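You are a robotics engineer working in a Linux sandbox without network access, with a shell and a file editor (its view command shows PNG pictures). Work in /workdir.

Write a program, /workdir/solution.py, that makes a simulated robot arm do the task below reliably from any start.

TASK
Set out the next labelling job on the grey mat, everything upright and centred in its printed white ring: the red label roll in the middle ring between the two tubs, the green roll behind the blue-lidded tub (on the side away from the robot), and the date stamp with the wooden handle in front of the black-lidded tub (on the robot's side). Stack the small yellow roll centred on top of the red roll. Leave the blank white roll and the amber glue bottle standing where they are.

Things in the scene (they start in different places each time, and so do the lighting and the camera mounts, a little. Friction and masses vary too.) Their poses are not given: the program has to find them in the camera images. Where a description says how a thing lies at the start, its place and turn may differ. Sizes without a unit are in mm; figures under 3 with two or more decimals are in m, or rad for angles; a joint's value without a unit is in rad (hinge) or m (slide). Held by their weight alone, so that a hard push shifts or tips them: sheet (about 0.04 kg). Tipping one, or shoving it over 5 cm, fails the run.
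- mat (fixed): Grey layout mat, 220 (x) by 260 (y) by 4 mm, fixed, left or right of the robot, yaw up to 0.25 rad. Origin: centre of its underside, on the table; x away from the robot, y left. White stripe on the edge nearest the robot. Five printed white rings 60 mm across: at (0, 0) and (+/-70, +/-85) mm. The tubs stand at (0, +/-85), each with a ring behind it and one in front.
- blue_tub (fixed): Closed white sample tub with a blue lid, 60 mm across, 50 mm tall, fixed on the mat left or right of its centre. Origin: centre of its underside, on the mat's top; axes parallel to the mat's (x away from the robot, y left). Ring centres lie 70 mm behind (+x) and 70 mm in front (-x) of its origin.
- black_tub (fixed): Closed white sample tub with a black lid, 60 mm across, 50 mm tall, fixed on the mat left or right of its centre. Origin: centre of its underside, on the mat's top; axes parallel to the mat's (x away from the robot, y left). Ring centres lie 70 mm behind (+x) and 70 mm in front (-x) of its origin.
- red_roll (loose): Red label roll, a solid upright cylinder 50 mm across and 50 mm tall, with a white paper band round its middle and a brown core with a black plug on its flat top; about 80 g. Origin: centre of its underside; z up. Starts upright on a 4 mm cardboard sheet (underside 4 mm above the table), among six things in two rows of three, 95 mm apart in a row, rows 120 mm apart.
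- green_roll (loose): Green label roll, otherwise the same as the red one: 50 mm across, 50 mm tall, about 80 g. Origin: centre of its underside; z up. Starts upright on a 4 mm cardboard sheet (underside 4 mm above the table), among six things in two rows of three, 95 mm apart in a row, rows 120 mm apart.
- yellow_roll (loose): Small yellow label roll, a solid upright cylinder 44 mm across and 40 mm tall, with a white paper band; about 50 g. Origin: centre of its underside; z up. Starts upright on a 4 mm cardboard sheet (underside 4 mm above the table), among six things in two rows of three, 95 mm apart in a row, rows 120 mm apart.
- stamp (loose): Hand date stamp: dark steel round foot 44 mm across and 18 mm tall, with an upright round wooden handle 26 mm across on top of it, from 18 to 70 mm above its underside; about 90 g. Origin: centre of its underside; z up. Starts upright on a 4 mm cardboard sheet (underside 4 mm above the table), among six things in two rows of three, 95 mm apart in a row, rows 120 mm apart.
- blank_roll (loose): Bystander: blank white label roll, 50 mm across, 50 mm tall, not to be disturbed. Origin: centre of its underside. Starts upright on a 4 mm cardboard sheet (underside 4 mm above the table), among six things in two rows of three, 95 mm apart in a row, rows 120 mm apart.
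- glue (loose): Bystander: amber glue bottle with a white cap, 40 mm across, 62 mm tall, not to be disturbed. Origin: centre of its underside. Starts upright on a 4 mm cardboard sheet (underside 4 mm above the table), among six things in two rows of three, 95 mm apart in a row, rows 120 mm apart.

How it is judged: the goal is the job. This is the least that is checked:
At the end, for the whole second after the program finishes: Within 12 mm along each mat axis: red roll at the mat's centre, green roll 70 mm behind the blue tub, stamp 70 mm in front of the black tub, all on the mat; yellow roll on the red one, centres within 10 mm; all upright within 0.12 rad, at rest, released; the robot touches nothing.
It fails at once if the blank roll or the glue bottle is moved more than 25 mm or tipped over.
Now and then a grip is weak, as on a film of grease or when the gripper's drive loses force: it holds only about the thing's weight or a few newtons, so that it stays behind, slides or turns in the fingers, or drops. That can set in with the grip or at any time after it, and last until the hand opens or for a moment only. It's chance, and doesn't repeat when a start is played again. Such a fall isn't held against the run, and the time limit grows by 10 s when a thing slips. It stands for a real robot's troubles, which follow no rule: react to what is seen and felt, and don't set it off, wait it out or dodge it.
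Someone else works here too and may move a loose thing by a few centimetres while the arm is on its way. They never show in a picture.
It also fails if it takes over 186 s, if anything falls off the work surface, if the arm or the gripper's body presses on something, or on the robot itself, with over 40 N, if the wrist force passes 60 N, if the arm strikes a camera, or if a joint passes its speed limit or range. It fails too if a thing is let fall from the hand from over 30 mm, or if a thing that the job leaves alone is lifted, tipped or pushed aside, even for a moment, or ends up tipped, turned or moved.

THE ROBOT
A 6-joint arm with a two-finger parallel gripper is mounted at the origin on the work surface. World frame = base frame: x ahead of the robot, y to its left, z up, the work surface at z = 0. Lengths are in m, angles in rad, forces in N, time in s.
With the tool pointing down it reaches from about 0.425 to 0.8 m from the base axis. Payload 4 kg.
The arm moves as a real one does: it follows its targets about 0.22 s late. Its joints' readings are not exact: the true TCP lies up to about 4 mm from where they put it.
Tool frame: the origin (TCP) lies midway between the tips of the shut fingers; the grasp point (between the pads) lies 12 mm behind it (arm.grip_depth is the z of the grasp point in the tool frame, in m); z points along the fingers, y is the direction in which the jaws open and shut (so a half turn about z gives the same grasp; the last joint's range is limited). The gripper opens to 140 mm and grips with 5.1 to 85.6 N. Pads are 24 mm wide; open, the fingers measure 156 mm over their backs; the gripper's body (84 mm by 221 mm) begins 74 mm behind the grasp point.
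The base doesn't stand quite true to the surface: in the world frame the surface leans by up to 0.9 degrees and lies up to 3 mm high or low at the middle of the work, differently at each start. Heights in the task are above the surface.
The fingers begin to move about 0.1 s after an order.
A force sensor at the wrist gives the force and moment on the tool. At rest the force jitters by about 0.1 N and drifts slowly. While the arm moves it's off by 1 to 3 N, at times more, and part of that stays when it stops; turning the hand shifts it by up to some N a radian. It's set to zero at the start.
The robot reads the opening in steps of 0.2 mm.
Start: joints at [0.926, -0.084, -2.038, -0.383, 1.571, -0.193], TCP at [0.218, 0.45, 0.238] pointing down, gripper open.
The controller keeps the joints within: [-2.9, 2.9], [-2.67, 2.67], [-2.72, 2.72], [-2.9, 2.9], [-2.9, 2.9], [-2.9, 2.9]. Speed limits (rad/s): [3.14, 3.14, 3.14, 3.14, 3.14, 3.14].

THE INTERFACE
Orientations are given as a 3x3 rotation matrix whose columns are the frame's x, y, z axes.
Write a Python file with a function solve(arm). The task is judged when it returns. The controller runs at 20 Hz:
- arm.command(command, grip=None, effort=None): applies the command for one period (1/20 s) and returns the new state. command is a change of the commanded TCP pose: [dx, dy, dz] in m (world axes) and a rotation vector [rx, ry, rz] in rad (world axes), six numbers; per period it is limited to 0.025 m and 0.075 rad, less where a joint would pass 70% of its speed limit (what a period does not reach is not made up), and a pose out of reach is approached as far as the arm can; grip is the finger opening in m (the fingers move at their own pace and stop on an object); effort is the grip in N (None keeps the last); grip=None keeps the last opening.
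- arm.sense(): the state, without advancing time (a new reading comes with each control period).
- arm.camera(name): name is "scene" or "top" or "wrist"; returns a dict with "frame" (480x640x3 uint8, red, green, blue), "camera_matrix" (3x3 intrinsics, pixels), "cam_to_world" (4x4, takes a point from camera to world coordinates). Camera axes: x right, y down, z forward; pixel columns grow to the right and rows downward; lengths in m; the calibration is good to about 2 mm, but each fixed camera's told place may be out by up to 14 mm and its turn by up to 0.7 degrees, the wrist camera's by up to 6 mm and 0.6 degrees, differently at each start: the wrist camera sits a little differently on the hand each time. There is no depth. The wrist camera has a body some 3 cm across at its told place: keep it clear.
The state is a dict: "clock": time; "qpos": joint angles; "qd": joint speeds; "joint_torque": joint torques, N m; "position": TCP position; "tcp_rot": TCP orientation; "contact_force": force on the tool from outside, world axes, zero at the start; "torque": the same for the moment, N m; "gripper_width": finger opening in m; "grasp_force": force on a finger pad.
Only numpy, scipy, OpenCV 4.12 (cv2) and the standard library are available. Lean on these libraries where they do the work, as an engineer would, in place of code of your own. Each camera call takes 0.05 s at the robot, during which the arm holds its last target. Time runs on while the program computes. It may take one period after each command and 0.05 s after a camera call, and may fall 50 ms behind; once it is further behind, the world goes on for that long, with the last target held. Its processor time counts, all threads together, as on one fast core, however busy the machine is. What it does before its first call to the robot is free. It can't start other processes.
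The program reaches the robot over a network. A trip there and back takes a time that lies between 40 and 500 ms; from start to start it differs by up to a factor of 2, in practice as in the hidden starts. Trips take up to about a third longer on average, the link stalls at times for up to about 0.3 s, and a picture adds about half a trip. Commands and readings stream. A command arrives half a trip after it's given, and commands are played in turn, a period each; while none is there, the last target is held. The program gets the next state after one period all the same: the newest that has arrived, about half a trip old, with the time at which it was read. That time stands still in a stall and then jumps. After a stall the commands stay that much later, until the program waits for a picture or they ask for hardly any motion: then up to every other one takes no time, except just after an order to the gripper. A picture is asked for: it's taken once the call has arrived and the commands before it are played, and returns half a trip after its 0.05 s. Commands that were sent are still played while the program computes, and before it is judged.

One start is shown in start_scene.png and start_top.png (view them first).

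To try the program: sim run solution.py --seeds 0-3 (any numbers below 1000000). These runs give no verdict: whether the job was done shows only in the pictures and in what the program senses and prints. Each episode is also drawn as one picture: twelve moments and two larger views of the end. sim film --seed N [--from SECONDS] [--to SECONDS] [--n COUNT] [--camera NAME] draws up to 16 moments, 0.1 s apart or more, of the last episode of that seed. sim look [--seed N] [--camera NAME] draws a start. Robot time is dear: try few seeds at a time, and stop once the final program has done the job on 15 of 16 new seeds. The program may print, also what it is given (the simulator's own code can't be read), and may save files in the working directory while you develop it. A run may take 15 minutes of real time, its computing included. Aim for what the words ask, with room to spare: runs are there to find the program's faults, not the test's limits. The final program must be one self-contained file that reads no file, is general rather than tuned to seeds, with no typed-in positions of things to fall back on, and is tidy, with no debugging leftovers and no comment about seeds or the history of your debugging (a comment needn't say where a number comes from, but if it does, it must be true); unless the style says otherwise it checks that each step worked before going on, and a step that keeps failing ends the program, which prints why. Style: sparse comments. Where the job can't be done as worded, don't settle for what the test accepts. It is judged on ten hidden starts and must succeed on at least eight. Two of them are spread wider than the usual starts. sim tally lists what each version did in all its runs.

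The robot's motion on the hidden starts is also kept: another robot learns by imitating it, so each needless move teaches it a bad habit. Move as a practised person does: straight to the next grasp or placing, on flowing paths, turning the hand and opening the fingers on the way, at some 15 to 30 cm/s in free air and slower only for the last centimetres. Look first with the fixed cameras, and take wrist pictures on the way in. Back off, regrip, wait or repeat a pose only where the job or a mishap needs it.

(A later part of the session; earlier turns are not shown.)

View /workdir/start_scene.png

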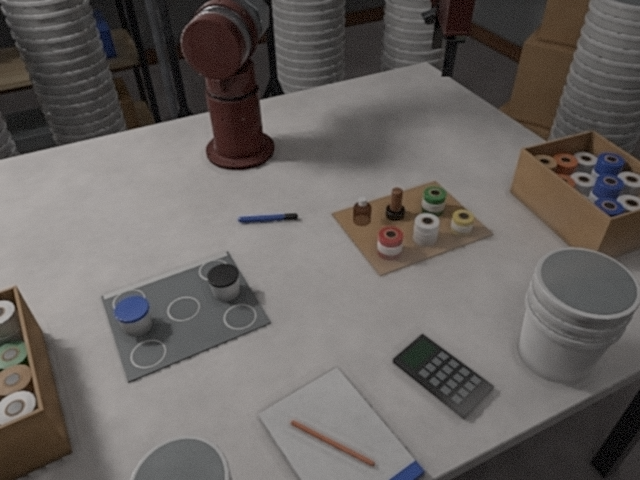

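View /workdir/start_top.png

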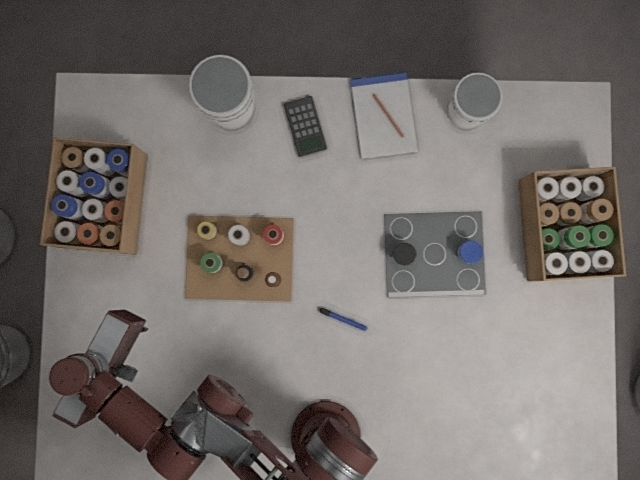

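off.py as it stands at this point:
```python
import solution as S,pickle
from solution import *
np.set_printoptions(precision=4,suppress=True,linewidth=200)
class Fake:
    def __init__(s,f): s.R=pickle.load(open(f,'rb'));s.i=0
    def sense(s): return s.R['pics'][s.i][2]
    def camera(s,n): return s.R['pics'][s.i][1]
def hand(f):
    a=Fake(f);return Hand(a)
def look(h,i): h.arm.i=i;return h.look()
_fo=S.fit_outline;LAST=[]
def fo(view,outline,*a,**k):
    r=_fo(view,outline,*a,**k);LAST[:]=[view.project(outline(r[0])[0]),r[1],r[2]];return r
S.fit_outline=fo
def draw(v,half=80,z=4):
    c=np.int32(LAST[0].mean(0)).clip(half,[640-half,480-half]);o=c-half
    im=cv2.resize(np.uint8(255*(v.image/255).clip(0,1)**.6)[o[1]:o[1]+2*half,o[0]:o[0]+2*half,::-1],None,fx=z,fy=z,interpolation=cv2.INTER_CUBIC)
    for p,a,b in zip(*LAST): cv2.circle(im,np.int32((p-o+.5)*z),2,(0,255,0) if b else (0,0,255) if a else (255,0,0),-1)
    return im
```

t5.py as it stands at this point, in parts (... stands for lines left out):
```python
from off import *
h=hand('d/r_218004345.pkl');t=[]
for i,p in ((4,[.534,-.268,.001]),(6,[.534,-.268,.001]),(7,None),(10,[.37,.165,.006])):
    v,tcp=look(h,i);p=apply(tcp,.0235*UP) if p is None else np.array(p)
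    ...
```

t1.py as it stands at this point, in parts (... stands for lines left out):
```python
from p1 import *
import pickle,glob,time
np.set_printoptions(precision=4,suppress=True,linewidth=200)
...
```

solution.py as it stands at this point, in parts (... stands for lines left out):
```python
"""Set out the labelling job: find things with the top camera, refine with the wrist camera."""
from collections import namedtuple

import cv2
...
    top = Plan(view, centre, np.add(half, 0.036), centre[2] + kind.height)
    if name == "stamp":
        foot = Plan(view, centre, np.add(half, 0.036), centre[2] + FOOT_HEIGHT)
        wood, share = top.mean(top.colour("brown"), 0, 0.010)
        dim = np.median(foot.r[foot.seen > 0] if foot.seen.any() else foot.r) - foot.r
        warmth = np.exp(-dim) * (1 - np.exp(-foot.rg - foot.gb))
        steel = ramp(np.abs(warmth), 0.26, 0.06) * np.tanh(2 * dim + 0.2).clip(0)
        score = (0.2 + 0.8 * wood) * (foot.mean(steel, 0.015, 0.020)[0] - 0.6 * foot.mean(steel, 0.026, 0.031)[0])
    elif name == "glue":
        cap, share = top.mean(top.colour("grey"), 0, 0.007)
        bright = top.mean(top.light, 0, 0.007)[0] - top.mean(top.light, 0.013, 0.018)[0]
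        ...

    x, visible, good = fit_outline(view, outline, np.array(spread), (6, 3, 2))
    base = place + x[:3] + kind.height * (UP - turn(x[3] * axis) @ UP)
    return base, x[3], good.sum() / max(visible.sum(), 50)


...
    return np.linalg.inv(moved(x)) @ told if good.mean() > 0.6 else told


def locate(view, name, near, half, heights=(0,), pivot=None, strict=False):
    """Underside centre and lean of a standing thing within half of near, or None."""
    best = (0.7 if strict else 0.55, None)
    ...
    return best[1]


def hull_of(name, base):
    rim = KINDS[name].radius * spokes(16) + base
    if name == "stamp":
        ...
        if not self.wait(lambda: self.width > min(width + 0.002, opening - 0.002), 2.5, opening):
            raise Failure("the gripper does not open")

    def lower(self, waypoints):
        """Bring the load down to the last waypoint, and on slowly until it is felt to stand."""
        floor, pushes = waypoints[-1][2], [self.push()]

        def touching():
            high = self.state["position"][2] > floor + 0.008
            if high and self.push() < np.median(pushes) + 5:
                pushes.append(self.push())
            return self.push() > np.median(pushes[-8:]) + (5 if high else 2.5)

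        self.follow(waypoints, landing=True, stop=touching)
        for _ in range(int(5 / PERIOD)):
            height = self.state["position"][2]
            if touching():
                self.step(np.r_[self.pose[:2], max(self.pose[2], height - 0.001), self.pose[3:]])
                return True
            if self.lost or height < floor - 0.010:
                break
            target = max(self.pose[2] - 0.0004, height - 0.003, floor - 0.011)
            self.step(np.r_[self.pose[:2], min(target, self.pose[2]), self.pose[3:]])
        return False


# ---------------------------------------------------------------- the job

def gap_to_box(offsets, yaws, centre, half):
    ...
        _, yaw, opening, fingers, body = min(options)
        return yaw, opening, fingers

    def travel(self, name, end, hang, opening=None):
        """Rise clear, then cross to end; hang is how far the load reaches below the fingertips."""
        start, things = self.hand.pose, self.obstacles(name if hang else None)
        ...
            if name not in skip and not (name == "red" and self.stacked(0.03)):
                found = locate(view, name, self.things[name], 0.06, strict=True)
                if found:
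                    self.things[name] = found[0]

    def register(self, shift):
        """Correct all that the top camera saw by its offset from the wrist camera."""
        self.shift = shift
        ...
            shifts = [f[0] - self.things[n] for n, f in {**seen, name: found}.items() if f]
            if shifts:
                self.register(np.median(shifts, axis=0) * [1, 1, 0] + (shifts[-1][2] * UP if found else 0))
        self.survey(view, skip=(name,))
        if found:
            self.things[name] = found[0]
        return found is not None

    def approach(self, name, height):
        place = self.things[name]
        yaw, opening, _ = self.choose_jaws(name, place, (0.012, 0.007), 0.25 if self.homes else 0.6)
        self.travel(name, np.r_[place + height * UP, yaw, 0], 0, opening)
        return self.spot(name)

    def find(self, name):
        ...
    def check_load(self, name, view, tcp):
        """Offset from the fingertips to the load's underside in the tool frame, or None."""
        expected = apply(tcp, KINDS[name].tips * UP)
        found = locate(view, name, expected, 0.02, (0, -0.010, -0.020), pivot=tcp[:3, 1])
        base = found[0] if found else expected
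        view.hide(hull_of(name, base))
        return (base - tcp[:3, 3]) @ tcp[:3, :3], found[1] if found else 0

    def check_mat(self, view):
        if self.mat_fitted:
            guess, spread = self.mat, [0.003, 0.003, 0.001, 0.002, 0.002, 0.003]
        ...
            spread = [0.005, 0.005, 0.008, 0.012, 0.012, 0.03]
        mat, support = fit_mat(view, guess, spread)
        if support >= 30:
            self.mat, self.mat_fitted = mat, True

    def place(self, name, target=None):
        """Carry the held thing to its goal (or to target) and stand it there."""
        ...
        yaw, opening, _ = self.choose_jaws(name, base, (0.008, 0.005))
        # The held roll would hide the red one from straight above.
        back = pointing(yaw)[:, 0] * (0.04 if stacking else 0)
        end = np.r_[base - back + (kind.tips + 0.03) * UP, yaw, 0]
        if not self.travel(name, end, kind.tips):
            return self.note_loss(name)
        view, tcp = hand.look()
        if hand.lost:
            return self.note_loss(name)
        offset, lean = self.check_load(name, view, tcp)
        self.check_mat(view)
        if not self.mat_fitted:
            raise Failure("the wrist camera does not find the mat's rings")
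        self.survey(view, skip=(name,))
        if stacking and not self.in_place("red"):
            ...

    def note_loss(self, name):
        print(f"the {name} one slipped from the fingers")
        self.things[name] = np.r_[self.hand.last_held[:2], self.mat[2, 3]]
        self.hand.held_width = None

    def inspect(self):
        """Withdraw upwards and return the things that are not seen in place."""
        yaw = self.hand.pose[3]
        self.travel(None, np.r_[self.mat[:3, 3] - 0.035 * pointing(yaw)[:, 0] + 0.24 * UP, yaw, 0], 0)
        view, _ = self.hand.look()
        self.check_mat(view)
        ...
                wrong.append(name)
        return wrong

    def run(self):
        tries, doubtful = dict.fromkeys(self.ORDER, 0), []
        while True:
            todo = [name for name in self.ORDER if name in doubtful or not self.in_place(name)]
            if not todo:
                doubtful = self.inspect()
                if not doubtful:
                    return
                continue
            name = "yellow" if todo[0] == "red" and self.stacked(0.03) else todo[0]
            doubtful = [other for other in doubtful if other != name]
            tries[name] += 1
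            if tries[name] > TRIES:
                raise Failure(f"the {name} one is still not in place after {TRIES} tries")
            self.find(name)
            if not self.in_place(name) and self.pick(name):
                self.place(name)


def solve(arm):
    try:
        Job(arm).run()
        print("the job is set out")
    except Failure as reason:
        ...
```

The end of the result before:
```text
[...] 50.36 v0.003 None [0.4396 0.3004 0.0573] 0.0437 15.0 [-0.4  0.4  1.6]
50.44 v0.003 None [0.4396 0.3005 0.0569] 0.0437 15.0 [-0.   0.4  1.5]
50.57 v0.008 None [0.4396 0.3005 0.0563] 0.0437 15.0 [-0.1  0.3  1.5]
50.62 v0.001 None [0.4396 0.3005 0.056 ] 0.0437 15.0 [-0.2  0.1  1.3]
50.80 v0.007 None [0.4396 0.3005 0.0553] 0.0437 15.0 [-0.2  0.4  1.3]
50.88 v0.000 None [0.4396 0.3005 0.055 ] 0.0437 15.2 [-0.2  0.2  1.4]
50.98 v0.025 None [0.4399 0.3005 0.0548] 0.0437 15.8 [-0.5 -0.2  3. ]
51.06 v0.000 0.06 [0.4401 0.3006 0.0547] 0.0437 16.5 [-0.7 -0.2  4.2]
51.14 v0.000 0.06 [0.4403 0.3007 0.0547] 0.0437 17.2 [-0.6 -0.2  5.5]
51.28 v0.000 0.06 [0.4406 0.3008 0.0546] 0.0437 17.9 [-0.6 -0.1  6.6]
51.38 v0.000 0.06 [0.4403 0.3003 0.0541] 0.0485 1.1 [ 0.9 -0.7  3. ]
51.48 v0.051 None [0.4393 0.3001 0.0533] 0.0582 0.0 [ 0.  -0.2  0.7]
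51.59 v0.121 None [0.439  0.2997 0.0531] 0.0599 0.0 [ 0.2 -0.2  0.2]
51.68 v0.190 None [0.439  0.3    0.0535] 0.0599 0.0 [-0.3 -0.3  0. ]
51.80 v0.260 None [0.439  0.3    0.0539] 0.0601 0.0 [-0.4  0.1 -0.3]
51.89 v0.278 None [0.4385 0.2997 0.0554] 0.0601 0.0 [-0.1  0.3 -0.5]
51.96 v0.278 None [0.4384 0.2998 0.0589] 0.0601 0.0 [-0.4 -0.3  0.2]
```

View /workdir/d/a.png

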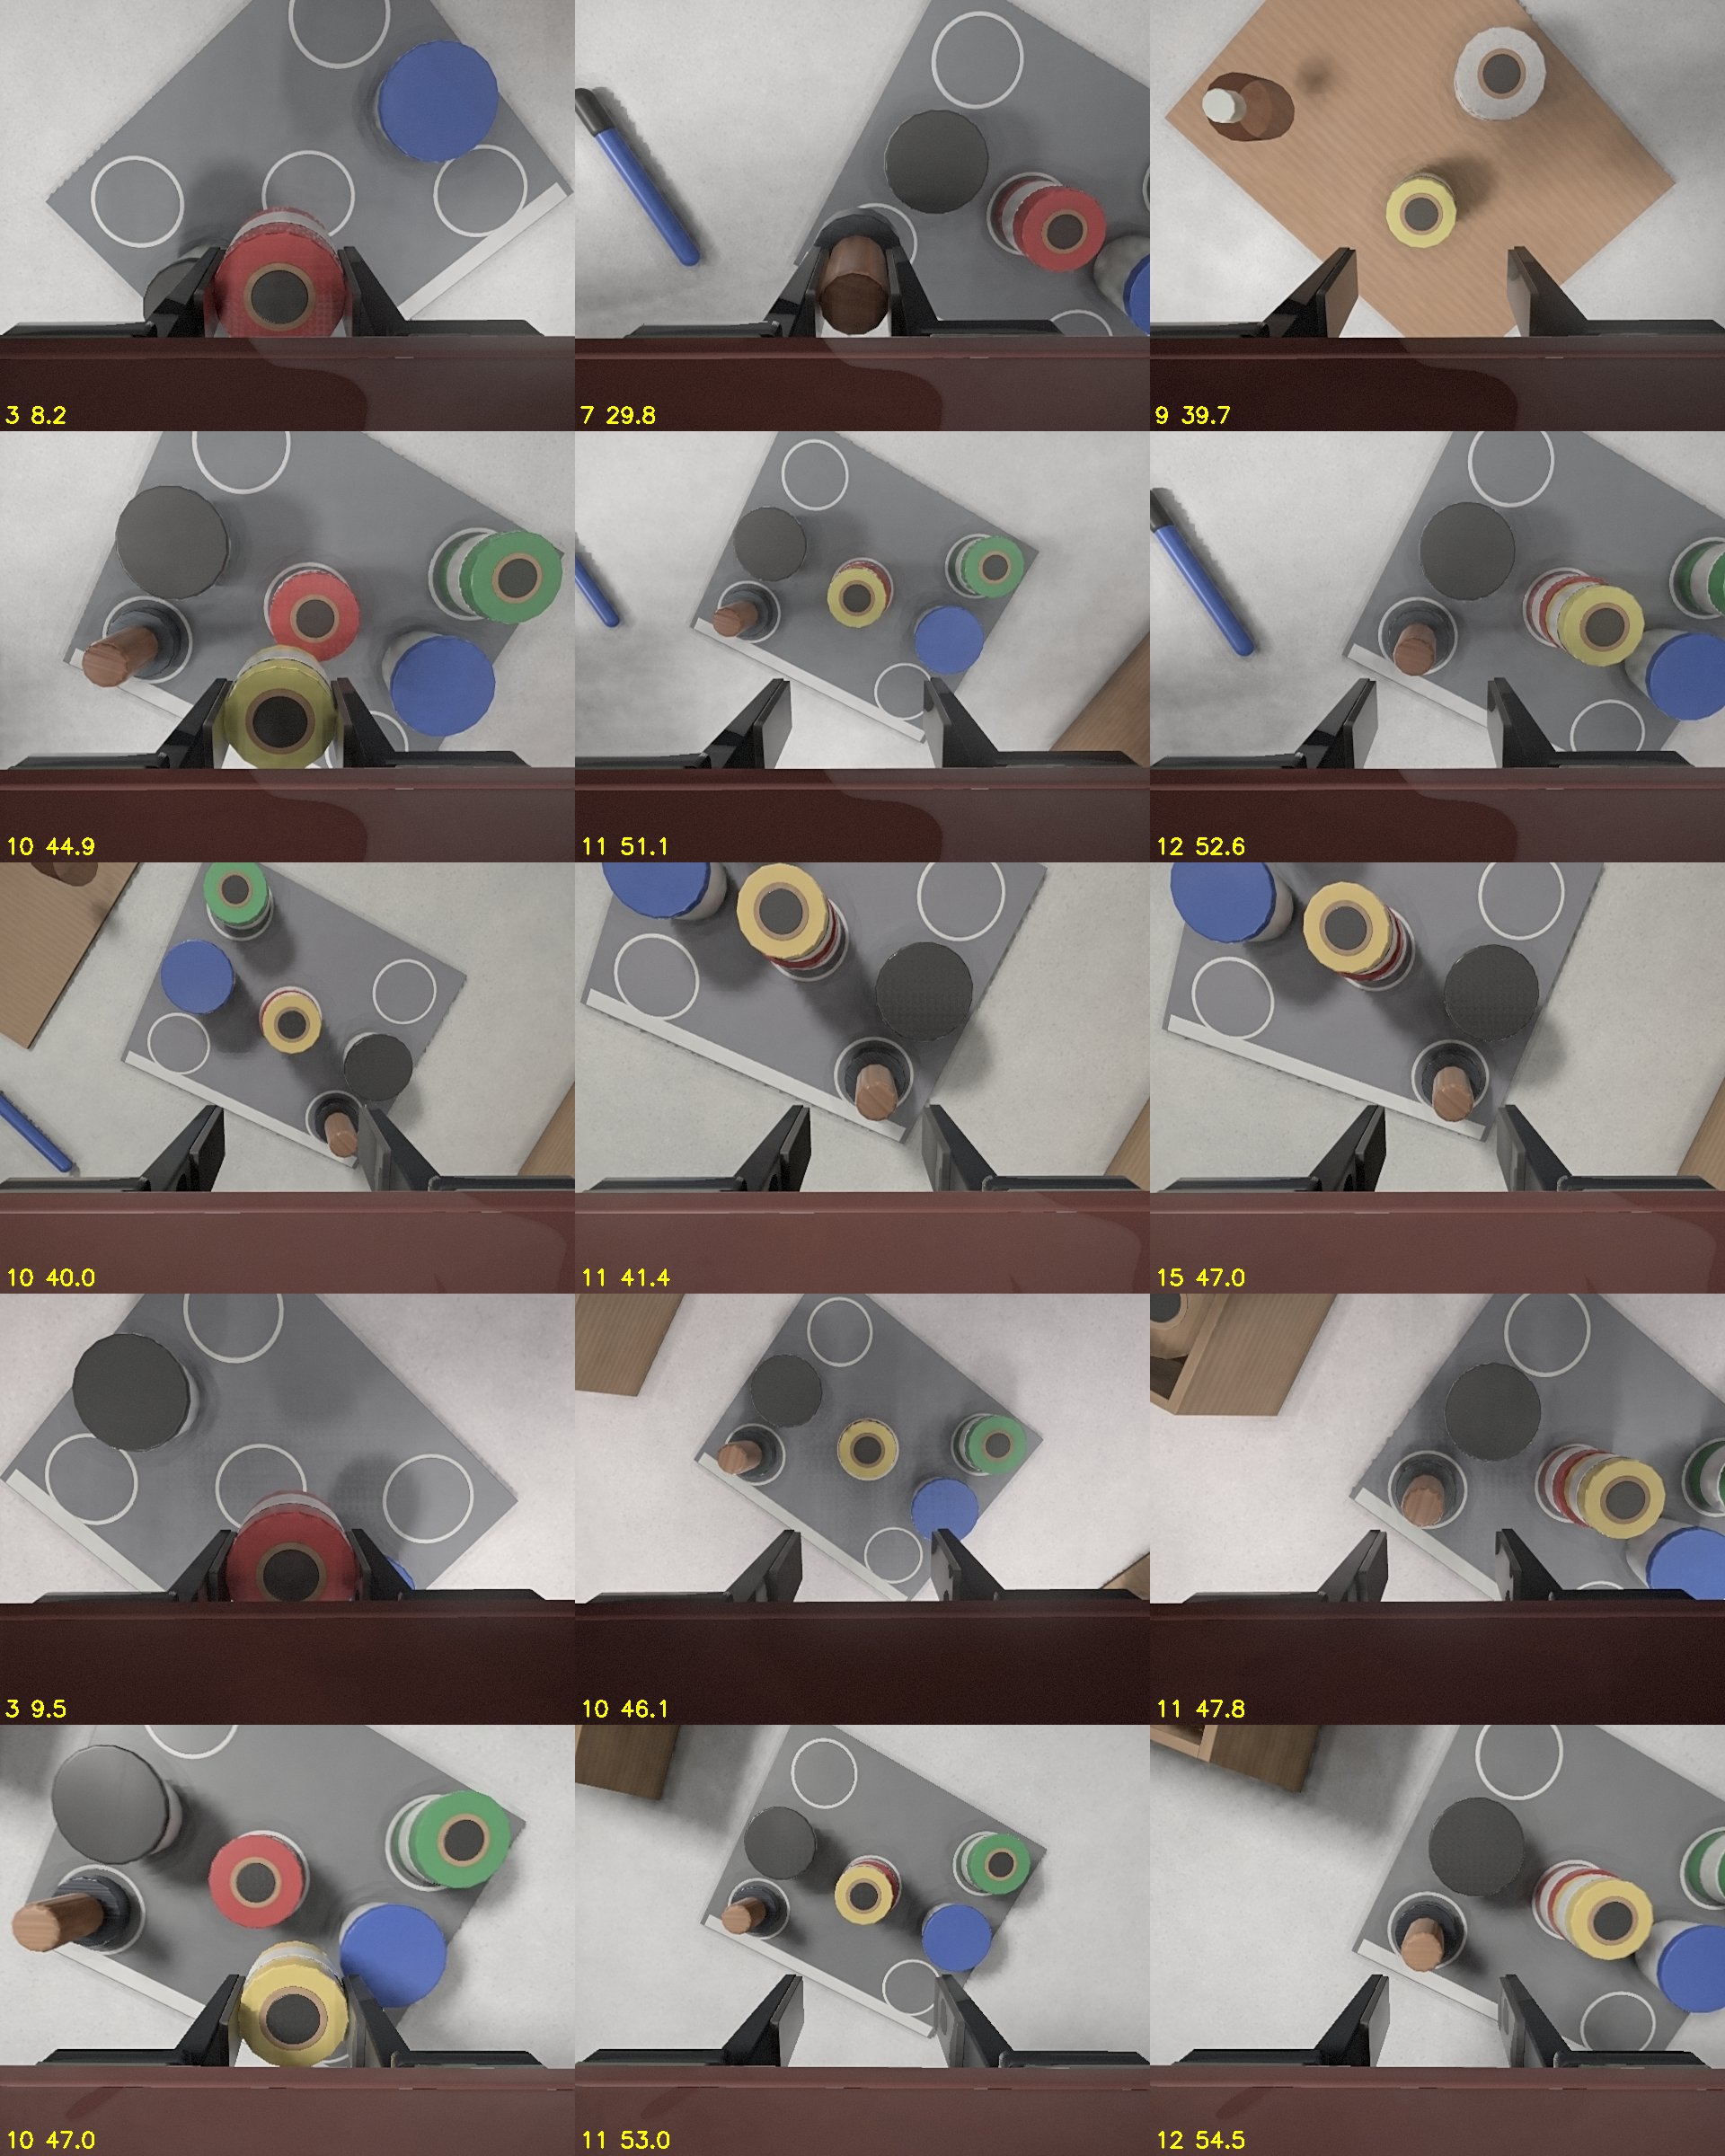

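```bash
cd /workdir; python3 - <<'E'
s=open('solution.py').read()
def rep(a,b):
    global s
    assert s.count(a)==1,(s.count(a),a)
    s=s.replace(a,b)
def between(a,b,new):
    global s
    i=s.index(a);j=s.index(b,i);s=s[:i]+new+s[j:]
between('        score = (0.2 + 0.8 * wood)','    elif name == "glue"','''        on_sheet = foot.mean(steel, 0.015, 0.020)[0] - 0.6 * foot.mean(steel, 0.026, 0.031)[0]
        brown = foot.colour("brown")
        on_grey = foot.mean(brown, 0, 0.011)[0] * ramp(foot.mean(brown, 0.026, 0.032)[0], 0.33, 0.2)
        on_grey *= 1 - 0.5 * foot.mean(brown, 0.015, 0.020)[0]
        score = np.maximum((0.2 + 0.8 * wood) * on_sheet, wood * on_grey)
''')
rep('wood, share = top.mean(top.colour("brown"), 0, 0.010)','wood, share = top.mean(top.colour("brown"), 0, 0.011)')
between('def locate(','def hull_of','''def locate(view, name, near, half, depth=False, pivot=None, least=0.6):
    """A standing thing within half of near, or None. Its height is fitted only if depth is set."""
    plan, score = likeness(view, name, near, half)
    score[np.abs(plan.grid() - near[:2]).max(axis=-1) > half] = 0
    xy, quality = plan.peak(score)
    guess = np.r_[xy, near[2]]
    if KINDS[name].grip is None:
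        return Sighting(guess, 0, quality) if quality > 0.7 else None
    if quality < 0.2:
        return None
    found = fit_thing(view, name, guess, [0.004, 0.004, 0.005 if depth else 1e-6, 0.05], pivot)
    return found if found.share > least and abs(found.base[2] - near[2]) < 0.018 else None


def clearest(sightings):
    return max(filter(None, sightings), key=lambda s: s.share, default=None)


''')
rep('    return base, x[3], good.sum() / max(visible.sum(), 50)','    return Sighting(base, x[3], good.sum() / max(visible.sum(), 50))')
rep('KINDS = {','Sighting = namedtuple("Sighting", "base lean share")\nKINDS = {')
between('    def lower(','# ---------------------------------------------------------------- the job','''    def lower(self, waypoints):
        """Bring the load down to the last waypoint, and on slowly until it is felt to stand."""
        floor, free, recent = waypoints[-1][2], [self.push()], deque([self.push()] * 3, 3)

        def touching():
            height = self.state["position"][2] - floor
            recent.append(self.push())
            if height > 0.006:
                free.append(self.push())
            return min(recent) - np.median(free[-10:]) > (1.0 if height < 0.003 else 4.0)

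        felt = not self.follow(waypoints, landing=True, stop=touching)
        for _ in range(int(3 / PERIOD)):
            height = self.state["position"][2]
            felt = felt or touching()
            if felt or self.lost or height < floor - 0.004:
                break
            target = max(self.pose[2] - 0.0004, height - 0.003, floor - 0.005)
            self.step(np.r_[self.pose[:2], min(target, self.pose[2]), self.pose[3:]])
        self.step(np.r_[self.pose[:2], min(max(self.pose[2], height - 0.002), self.pose[2] + 0.02), self.pose[3:]])
        return felt


''')
rep('from collections import namedtuple','from collections import deque, namedtuple')
between('    def travel(','    def register','''    def travel(self, end, opening=None, load=None):
        """Rise clear, then cross to end, high enough even if the load slides down in the fingers."""
        start, things = self.hand.pose, self.obstacles(load)
        line = route(start, end)
        gaps = np.linalg.norm(line[:, None, :2] - things[:, :2], axis=2) - things[:, 2]
        safe = np.where(gaps < 0.075, things[:, 3], 0.01).max(axis=1) + HEADROOM
        if load:
            kind = KINDS[load]
            under = np.where(gaps < kind.radius + 0.015, things[:, 3], 0.01).max(axis=1)
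            safe = np.maximum(safe, under + max(kind.height, kind.tips + HEADROOM))
        first, last = max(start[2], safe[:len(safe) // 2].max()), max(end[2], safe[-1])
        line[:, 2] = np.maximum(np.linspace(first, last, len(line)), np.maximum.accumulate(safe[::-1])[::-1])
        return self.hand.follow([line], opening, open_above=min(first, last) - 0.015)

    def ground(self, xy):
        """Roughly the height of the mat, the sheet or the table at xy."""
        nearer = min((self.mat, self.sheet), key=lambda pose: np.linalg.norm(pose[:2, 3] - xy[:2]))
        return np.r_[xy[:2], nearer[2, 3] - 0.001]

    def survey(self, view, skip):
        """Update the things that are in plain view."""
        for name, place in self.things.items():
            if name != skip and not (name == "red" and self.stacked(0.03)):
                found = locate(view, name, place, 0.06, least=0.75)
                if found:
                    self.things[name] = found.base

''')
between('    def spot(','    def approach','''    def spot(self, name, half):
        view, _ = self.hand.look()
        place = self.things[name]
        guesses = [place] + [self.ground(place)] * int(place[2] - self.ground(place)[2] > 0.03)
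        found = clearest(locate(view, name, guess, half, depth=name != "stamp") for guess in guesses)
        if self.shift is None and found:
            seen = {n: locate(view, n, np.r_[p[:2], found.base[2]], 0.04, least=0.75)
                    for n, p in self.things.items() if n != name}
            shifts = [s.base - self.things[n] for n, s in {**seen, name: found}.items() if s]
            self.register(np.median(shifts, axis=0))
        self.survey(view, skip=name)
        if found:
            self.things[name] = found.base
        return found is not None

''')
rep('''self.travel(name, np.r_[place + height * UP, yaw, 0], 0, opening)
        return self.spot(name)''','''self.travel(np.r_[place + height * UP, yaw, 0], opening)
        return self.spot(name, 0.9 * height)''')
between('        found = locate(view, name, expected, 0.02','    def check_mat','''        found = locate(view, name, expected, 0.02, depth=True, least=0.8)
        if not found or abs(found.base[2] - expected[2]) > 0.006:
            slides = [expected - slide * UP for slide in (0, 0.012, 0.024, 0.036)]
            found = clearest(locate(view, name, guess, 0.02, True, tcp[:3, 1]) for guess in slides) or found
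        base, lean = found[:2] if found else (expected, 0)
        view.hide(hull_of(name, base))
        return (base - KINDS[name].radius * abs(np.sin(lean)) * UP - tcp[:3, 3]) @ tcp[:3, :3]

''')
rep('offset, lean = self.check_load','offset = self.check_load')
rep('''            self.mat, self.mat_fitted = mat, True
''','''            for name in filter(self.in_place, self.ORDER):
                self.things[name] = apply(mat @ np.linalg.inv(self.mat), self.things[name])
            self.mat, self.mat_fitted = mat, True
''')
rep('self.travel(name, end, kind.tips)','self.travel(end, load=name)')
rep('(kind.tips + 0.03) * UP','(kind.height + 0.015) * UP')
rep('self.survey(view, skip=(name,))','self.survey(view, skip=name)')
rep('np.r_[self.hand.last_held[:2], self.mat[2, 3]]','self.ground(self.hand.last_held)')
rep('self.travel(None, np.r_[self.mat[:3, 3] - 0.035 * pointing(yaw)[:, 0] + 0.24 * UP, yaw, 0], 0)','self.travel(np.r_[self.mat[:3, 3] - 0.035 * pointing(yaw)[:, 0] + 0.24 * UP, yaw, 0])')
rep('''                self.things[name] = found[0]
            if not (found''','''                self.things[name] = found.base
            if not (found''')
between('    def run(','def solve','''    def run(self):
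        tries, doubtful, inspected = dict.fromkeys(self.ORDER, 0), [], False
        while True:
            todo = [name for name in self.ORDER if name in doubtful or not self.in_place(name)]
            if not todo:
                if inspected:
                    return
                doubtful, inspected = self.inspect(), True
                continue
            name = "yellow" if todo[0] == "red" and self.stacked(0.03) else todo[0]
            doubtful = [other for other in doubtful if other != name]
            tries[name] += 1
            if tries[name] > TRIES:
                raise Failure(f"the {name} one is still not in place after {TRIES} tries")
            self.find(name)
            if not self.in_place(name) or name != todo[0]:
                inspected = False
                if self.pick(name):
                    self.place(name)


''')
open('solution.py','w').write(s)
E
cat > t6.py <<'E'
from off import *
import glob
# every saved wrist picture: stamp search over the whole view
t=[]
for f,ids in (('d/r_218128271.pkl',(6,10,11,12,13)),('d/r_218137929.pkl',(7,10,11,12,14,16)),('d/r_218118727.pkl',(6,10,11,15)),('d/r_218122923.pkl',(6,10,11)),('d/r_218004345.pkl',(4,6,10))):
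    h=hand(f);top=View(h.arm.R['pics'][1][1])
    for i in ids:
        v,tcp=look(h,i);n=np.r_[tcp[:2,3],.001]
        P,sc=likeness(v,'stamp',n,.15);r=locate(v,'stamp',n,.15,least=0)
        print(f,i,P.peak(sc),r)
        if r:t.append(draw(v,60,3))
t+=[t[0]*0]*(-len(t)%5)
cv2.imwrite('d/a.png',np.vstack([np.hstack(t[i:i+5]) for i in range(0,len(t),5)]))
for f in glob.glob('d/r_*'):
    h=hand(f);held=[i for i,p in enumerate(h.arm.R['pics']) if p[2]['grasp_force']>1]
    for n,i in zip(Job.ORDER,held):
        v,tcp=look(h,i);e=apply(tcp,KINDS[n].tips*UP)
        o=[]
        for pv in (None,tcp[:3,1]):
            r=locate(v,n,e,.02,True,pv,0);o.append(r and np.r_[((r.base-tcp[:3,3])@tcp[:3,:3]*1000).round(1),r.lean,r.share].round(2))
        print(f,n,*o)
E
python3 t6.py; sed -i 's/^from p1 import \*/from solution import *\nQ={}/; s/View(f,top\[.camera_matrix.\],top\[.cam_to_world.\])/View(dict(top,frame=f))/; /^c,s=pics/,$d' t1.py; cp d/a.png d/c.png; python3 t1.py >/dev/null
```

View /workdir/d/c.png

View /workdir/d/b.png

```text
d/r_218128271.pkl 6 (array([0.5123, 0.3771]), 0.5523726344108582) Sighting(base=array([0.5105, 0.377 , 0.001 ]), lean=np.float64(0.0), share=np.float64(0.6470588235294118))
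d/r_218128271.pkl 10 (array([ 0.3639, -0.1901]), 0.7300723791122437) Sighting(base=array([ 0.3639, -0.1902,  0.001 ]), lean=np.float64(0.0), share=np.float64(0.6083333333333333))
d/r_218128271.pkl 11 (array([ 0.3648, -0.191 ]), 0.628191351890564) Sighting(base=array([ 0.3632, -0.1896,  0.001 ]), lean=np.float64(0.0), share=np.float64(0.7213114754098361))
d/r_218128271.pkl 12 (array([ 0.3648, -0.1906]), 0.6417244076728821) Sighting(base=array([ 0.365 , -0.1909,  0.001 ]), lean=np.float64(0.0), share=np.float64(0.6126126126126126))
d/r_218128271.pkl 13 (array([ 0.3641, -0.1916]), 0.6550161838531494) Sighting(base=array([ 0.3636, -0.1918,  0.001 ]), lean=np.float64(0.0), share=np.float64(0.6296296296296297))
d/r_218137929.pkl 7 (array([ 0.4995, -0.2836]), 0.5431187748908997) Sighting(base=array([ 0.4977, -0.2851,  0.001 ]), lean=np.float64(0.0), share=np.float64(0.5959595959595959))
d/r_218137929.pkl 10 (array([0.3855, 0.397 ]), 0.777333676815033) Sighting(base=array([0.3849, 0.3987, 0.001 ]), lean=np.float64(0.0), share=np.float64(0.7049180327868853))
d/r_218137929.pkl 11 (array([0.3837, 0.3973]), 0.7773329615592957) Sighting(base=array([0.385 , 0.3967, 0.001 ]), lean=np.float64(0.0), share=np.float64(0.7540983606557377))
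d/r_218137929.pkl 12 (array([0.3845, 0.397 ]), 0.7655196785926819) Sighting(base=array([0.3852, 0.3968, 0.001 ]), lean=np.float64(0.0), share=np.float64(0.8363636363636363))
d/r_218137929.pkl 14 (array([0.3852, 0.3969]), 0.7853397130966187) Sighting(base=array([0.3852, 0.397 , 0.001 ]), lean=np.float64(0.0), share=np.float64(0.8288288288288288))
d/r_218137929.pkl 16 (array([0.3846, 0.3967]), 0.7777936458587646) Sighting(base=array([0.3851, 0.397 , 0.001 ]), lean=np.float64(0.0), share=np.float64(0.7982456140350878))
d/r_218118727.pkl 6 (array([0.5543, 0.0895]), 0.54306560754776) Sighting(base=array([0.5531, 0.091 , 0.001 ]), lean=np.float64(0.0), share=np.float64(0.75))
d/r_218118727.pkl 10 (array([ 0.4508, -0.3113]), 0.7358431220054626) Sighting(base=array([ 0.4495, -0.3112,  0.001 ]), lean=np.float64(0.0), share=np.float64(0.84))
d/r_218118727.pkl 11 (array([ 0.4494, -0.3129]), 0.6404482126235962) Sighting(base=array([ 0.4505, -0.3122,  0.001 ]), lean=np.float64(0.0), share=np.float64(0.7927927927927928))
d/r_218118727.pkl 15 (array([ 0.4502, -0.3129]), 0.657063364982605) Sighting(base=array([ 0.4505, -0.3119,  0.001 ]), lean=np.float64(0.0), share=np.float64(0.75))
d/r_218122923.pkl 6 (array([ 0.5677, -0.085 ]), 0.5473217368125916) Sighting(base=array([ 0.5648, -0.0859,  0.001 ]), lean=np.float64(0.0), share=np.float64(0.82))
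d/r_218122923.pkl 10 (array([0.4558, 0.3887]), 0.7597599029541016) Sighting(base=array([0.4547, 0.3895, 0.001 ]), lean=np.float64(0.0), share=np.float64(0.7833333333333333))
d/r_218122923.pkl 11 (array([0.4552, 0.3893]), 0.7150673270225525) Sighting(base=array([0.4547, 0.3881, 0.001 ]), lean=np.float64(0.0), share=np.float64(0.7169811320754716))
d/r_218004345.pkl 4 (array([ 0.5363, -0.2685]), 0.6475332379341125) Sighting(base=array([ 0.5369, -0.2696,  0.001 ]), lean=np.float64(0.0), share=np.float64(0.8389830508474576))
d/r_218004345.pkl 6 (array([ 0.5369, -0.2676]), 0.6409637928009033) Sighting(base=array([ 0.5354, -0.267 ,  0.001 ]), lean=np.float64(0.0), share=np.float64(0.7452830188679245))
d/r_218004345.pkl 10 (array([0.3721, 0.1669]), 0.7851555943489075) Sighting(base=array([0.3712, 0.1667, 0.001 ]), lean=np.float64(0.0), share=np.float64(0.7623762376237624))
d/r_218128271.pkl red [ 0.5   0.2  15.7   0.    0.82] [-0.2   0.2  15.1  -0.02  0.89]
d/r_218128271.pkl green [ 0.9  -0.1  15.    0.    0.87] [ 0.   -0.1  14.8  -0.02  0.92]
d/r_218128271.pkl stamp [-0.6  -0.3  30.7   0.    0.66] [-0.3  -0.1  26.6  -0.03  0.86]
d/r_218128271.pkl yellow [ 0.6   0.2  11.5   0.    0.91] [ 0.1   0.2  11.4  -0.01  0.93]
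d/r_218118727.pkl red [ 0.6   0.3  16.    0.    0.89] [-1.7   0.3  17.   -0.04  0.9 ]
d/r_218118727.pkl green [ 0.9   0.3  13.6   0.    0.88] [-1.4   0.2  14.9  -0.04  0.84]
d/r_218118727.pkl stamp [-0.4   0.1  31.6   0.    0.88] [ 0.2   0.2  26.4  -0.04  0.93]
d/r_218118727.pkl yellow [ 0.5   0.2  11.7   0.    0.92] [ 0.6   0.2  11.9   0.01  0.92]
d/r_218137929.pkl red [ 1.   -0.1  14.9   0.    0.92] [ 0.9  -0.1  14.9  -0.    0.92]
d/r_218137929.pkl green [ 1.   -0.   13.9   0.    0.91] [ 1.3  -0.1  14.1   0.01  0.91]
d/r_218137929.pkl stamp [ 1.5 -1.6 36.8  0.   0.3] [ 2.9  -0.4  44.3   0.09  0.51]
d/r_218137929.pkl yellow [ 0.5  -0.2  10.9   0.    0.91] [ 0.5 -0.2 10.9 -0.   0.9]
d/r_218122923.pkl red [ 1.3  0.4 14.5  0.   0.8] [-1.6   0.4  14.9  -0.05  0.89]
d/r_218122923.pkl green [ 1.4   0.2  14.4   0.    0.81] [-1.    0.2  14.3  -0.05  0.85]
d/r_218122923.pkl stamp [ 0.9  -0.   28.    0.    0.86] [ 1.6   0.   22.3  -0.02  0.9 ]
d/r_218122923.pkl yellow [ 1.1   0.2  10.6   0.    0.86] [ 0.3   0.2  10.8  -0.02  0.88]
d/r_218004345.pkl red [ 1.6   0.8  13.9   0.    0.88] [ 1.5   0.8  14.   -0.    0.88]
d/r_218004345.pkl green [ 1.4   0.7  13.9   0.    0.91] [ 1.3  0.7 13.9 -0.   0.9]
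d/r_218004345.pkl stamp [ 3.2   0.1  30.2   0.    0.36] [ 3.1   0.   38.3   0.07  0.46]
d/r_218004345.pkl yellow [ 0.4   0.7  11.8   0.    0.91] [ 0.2   0.7  11.9  -0.    0.91]
```

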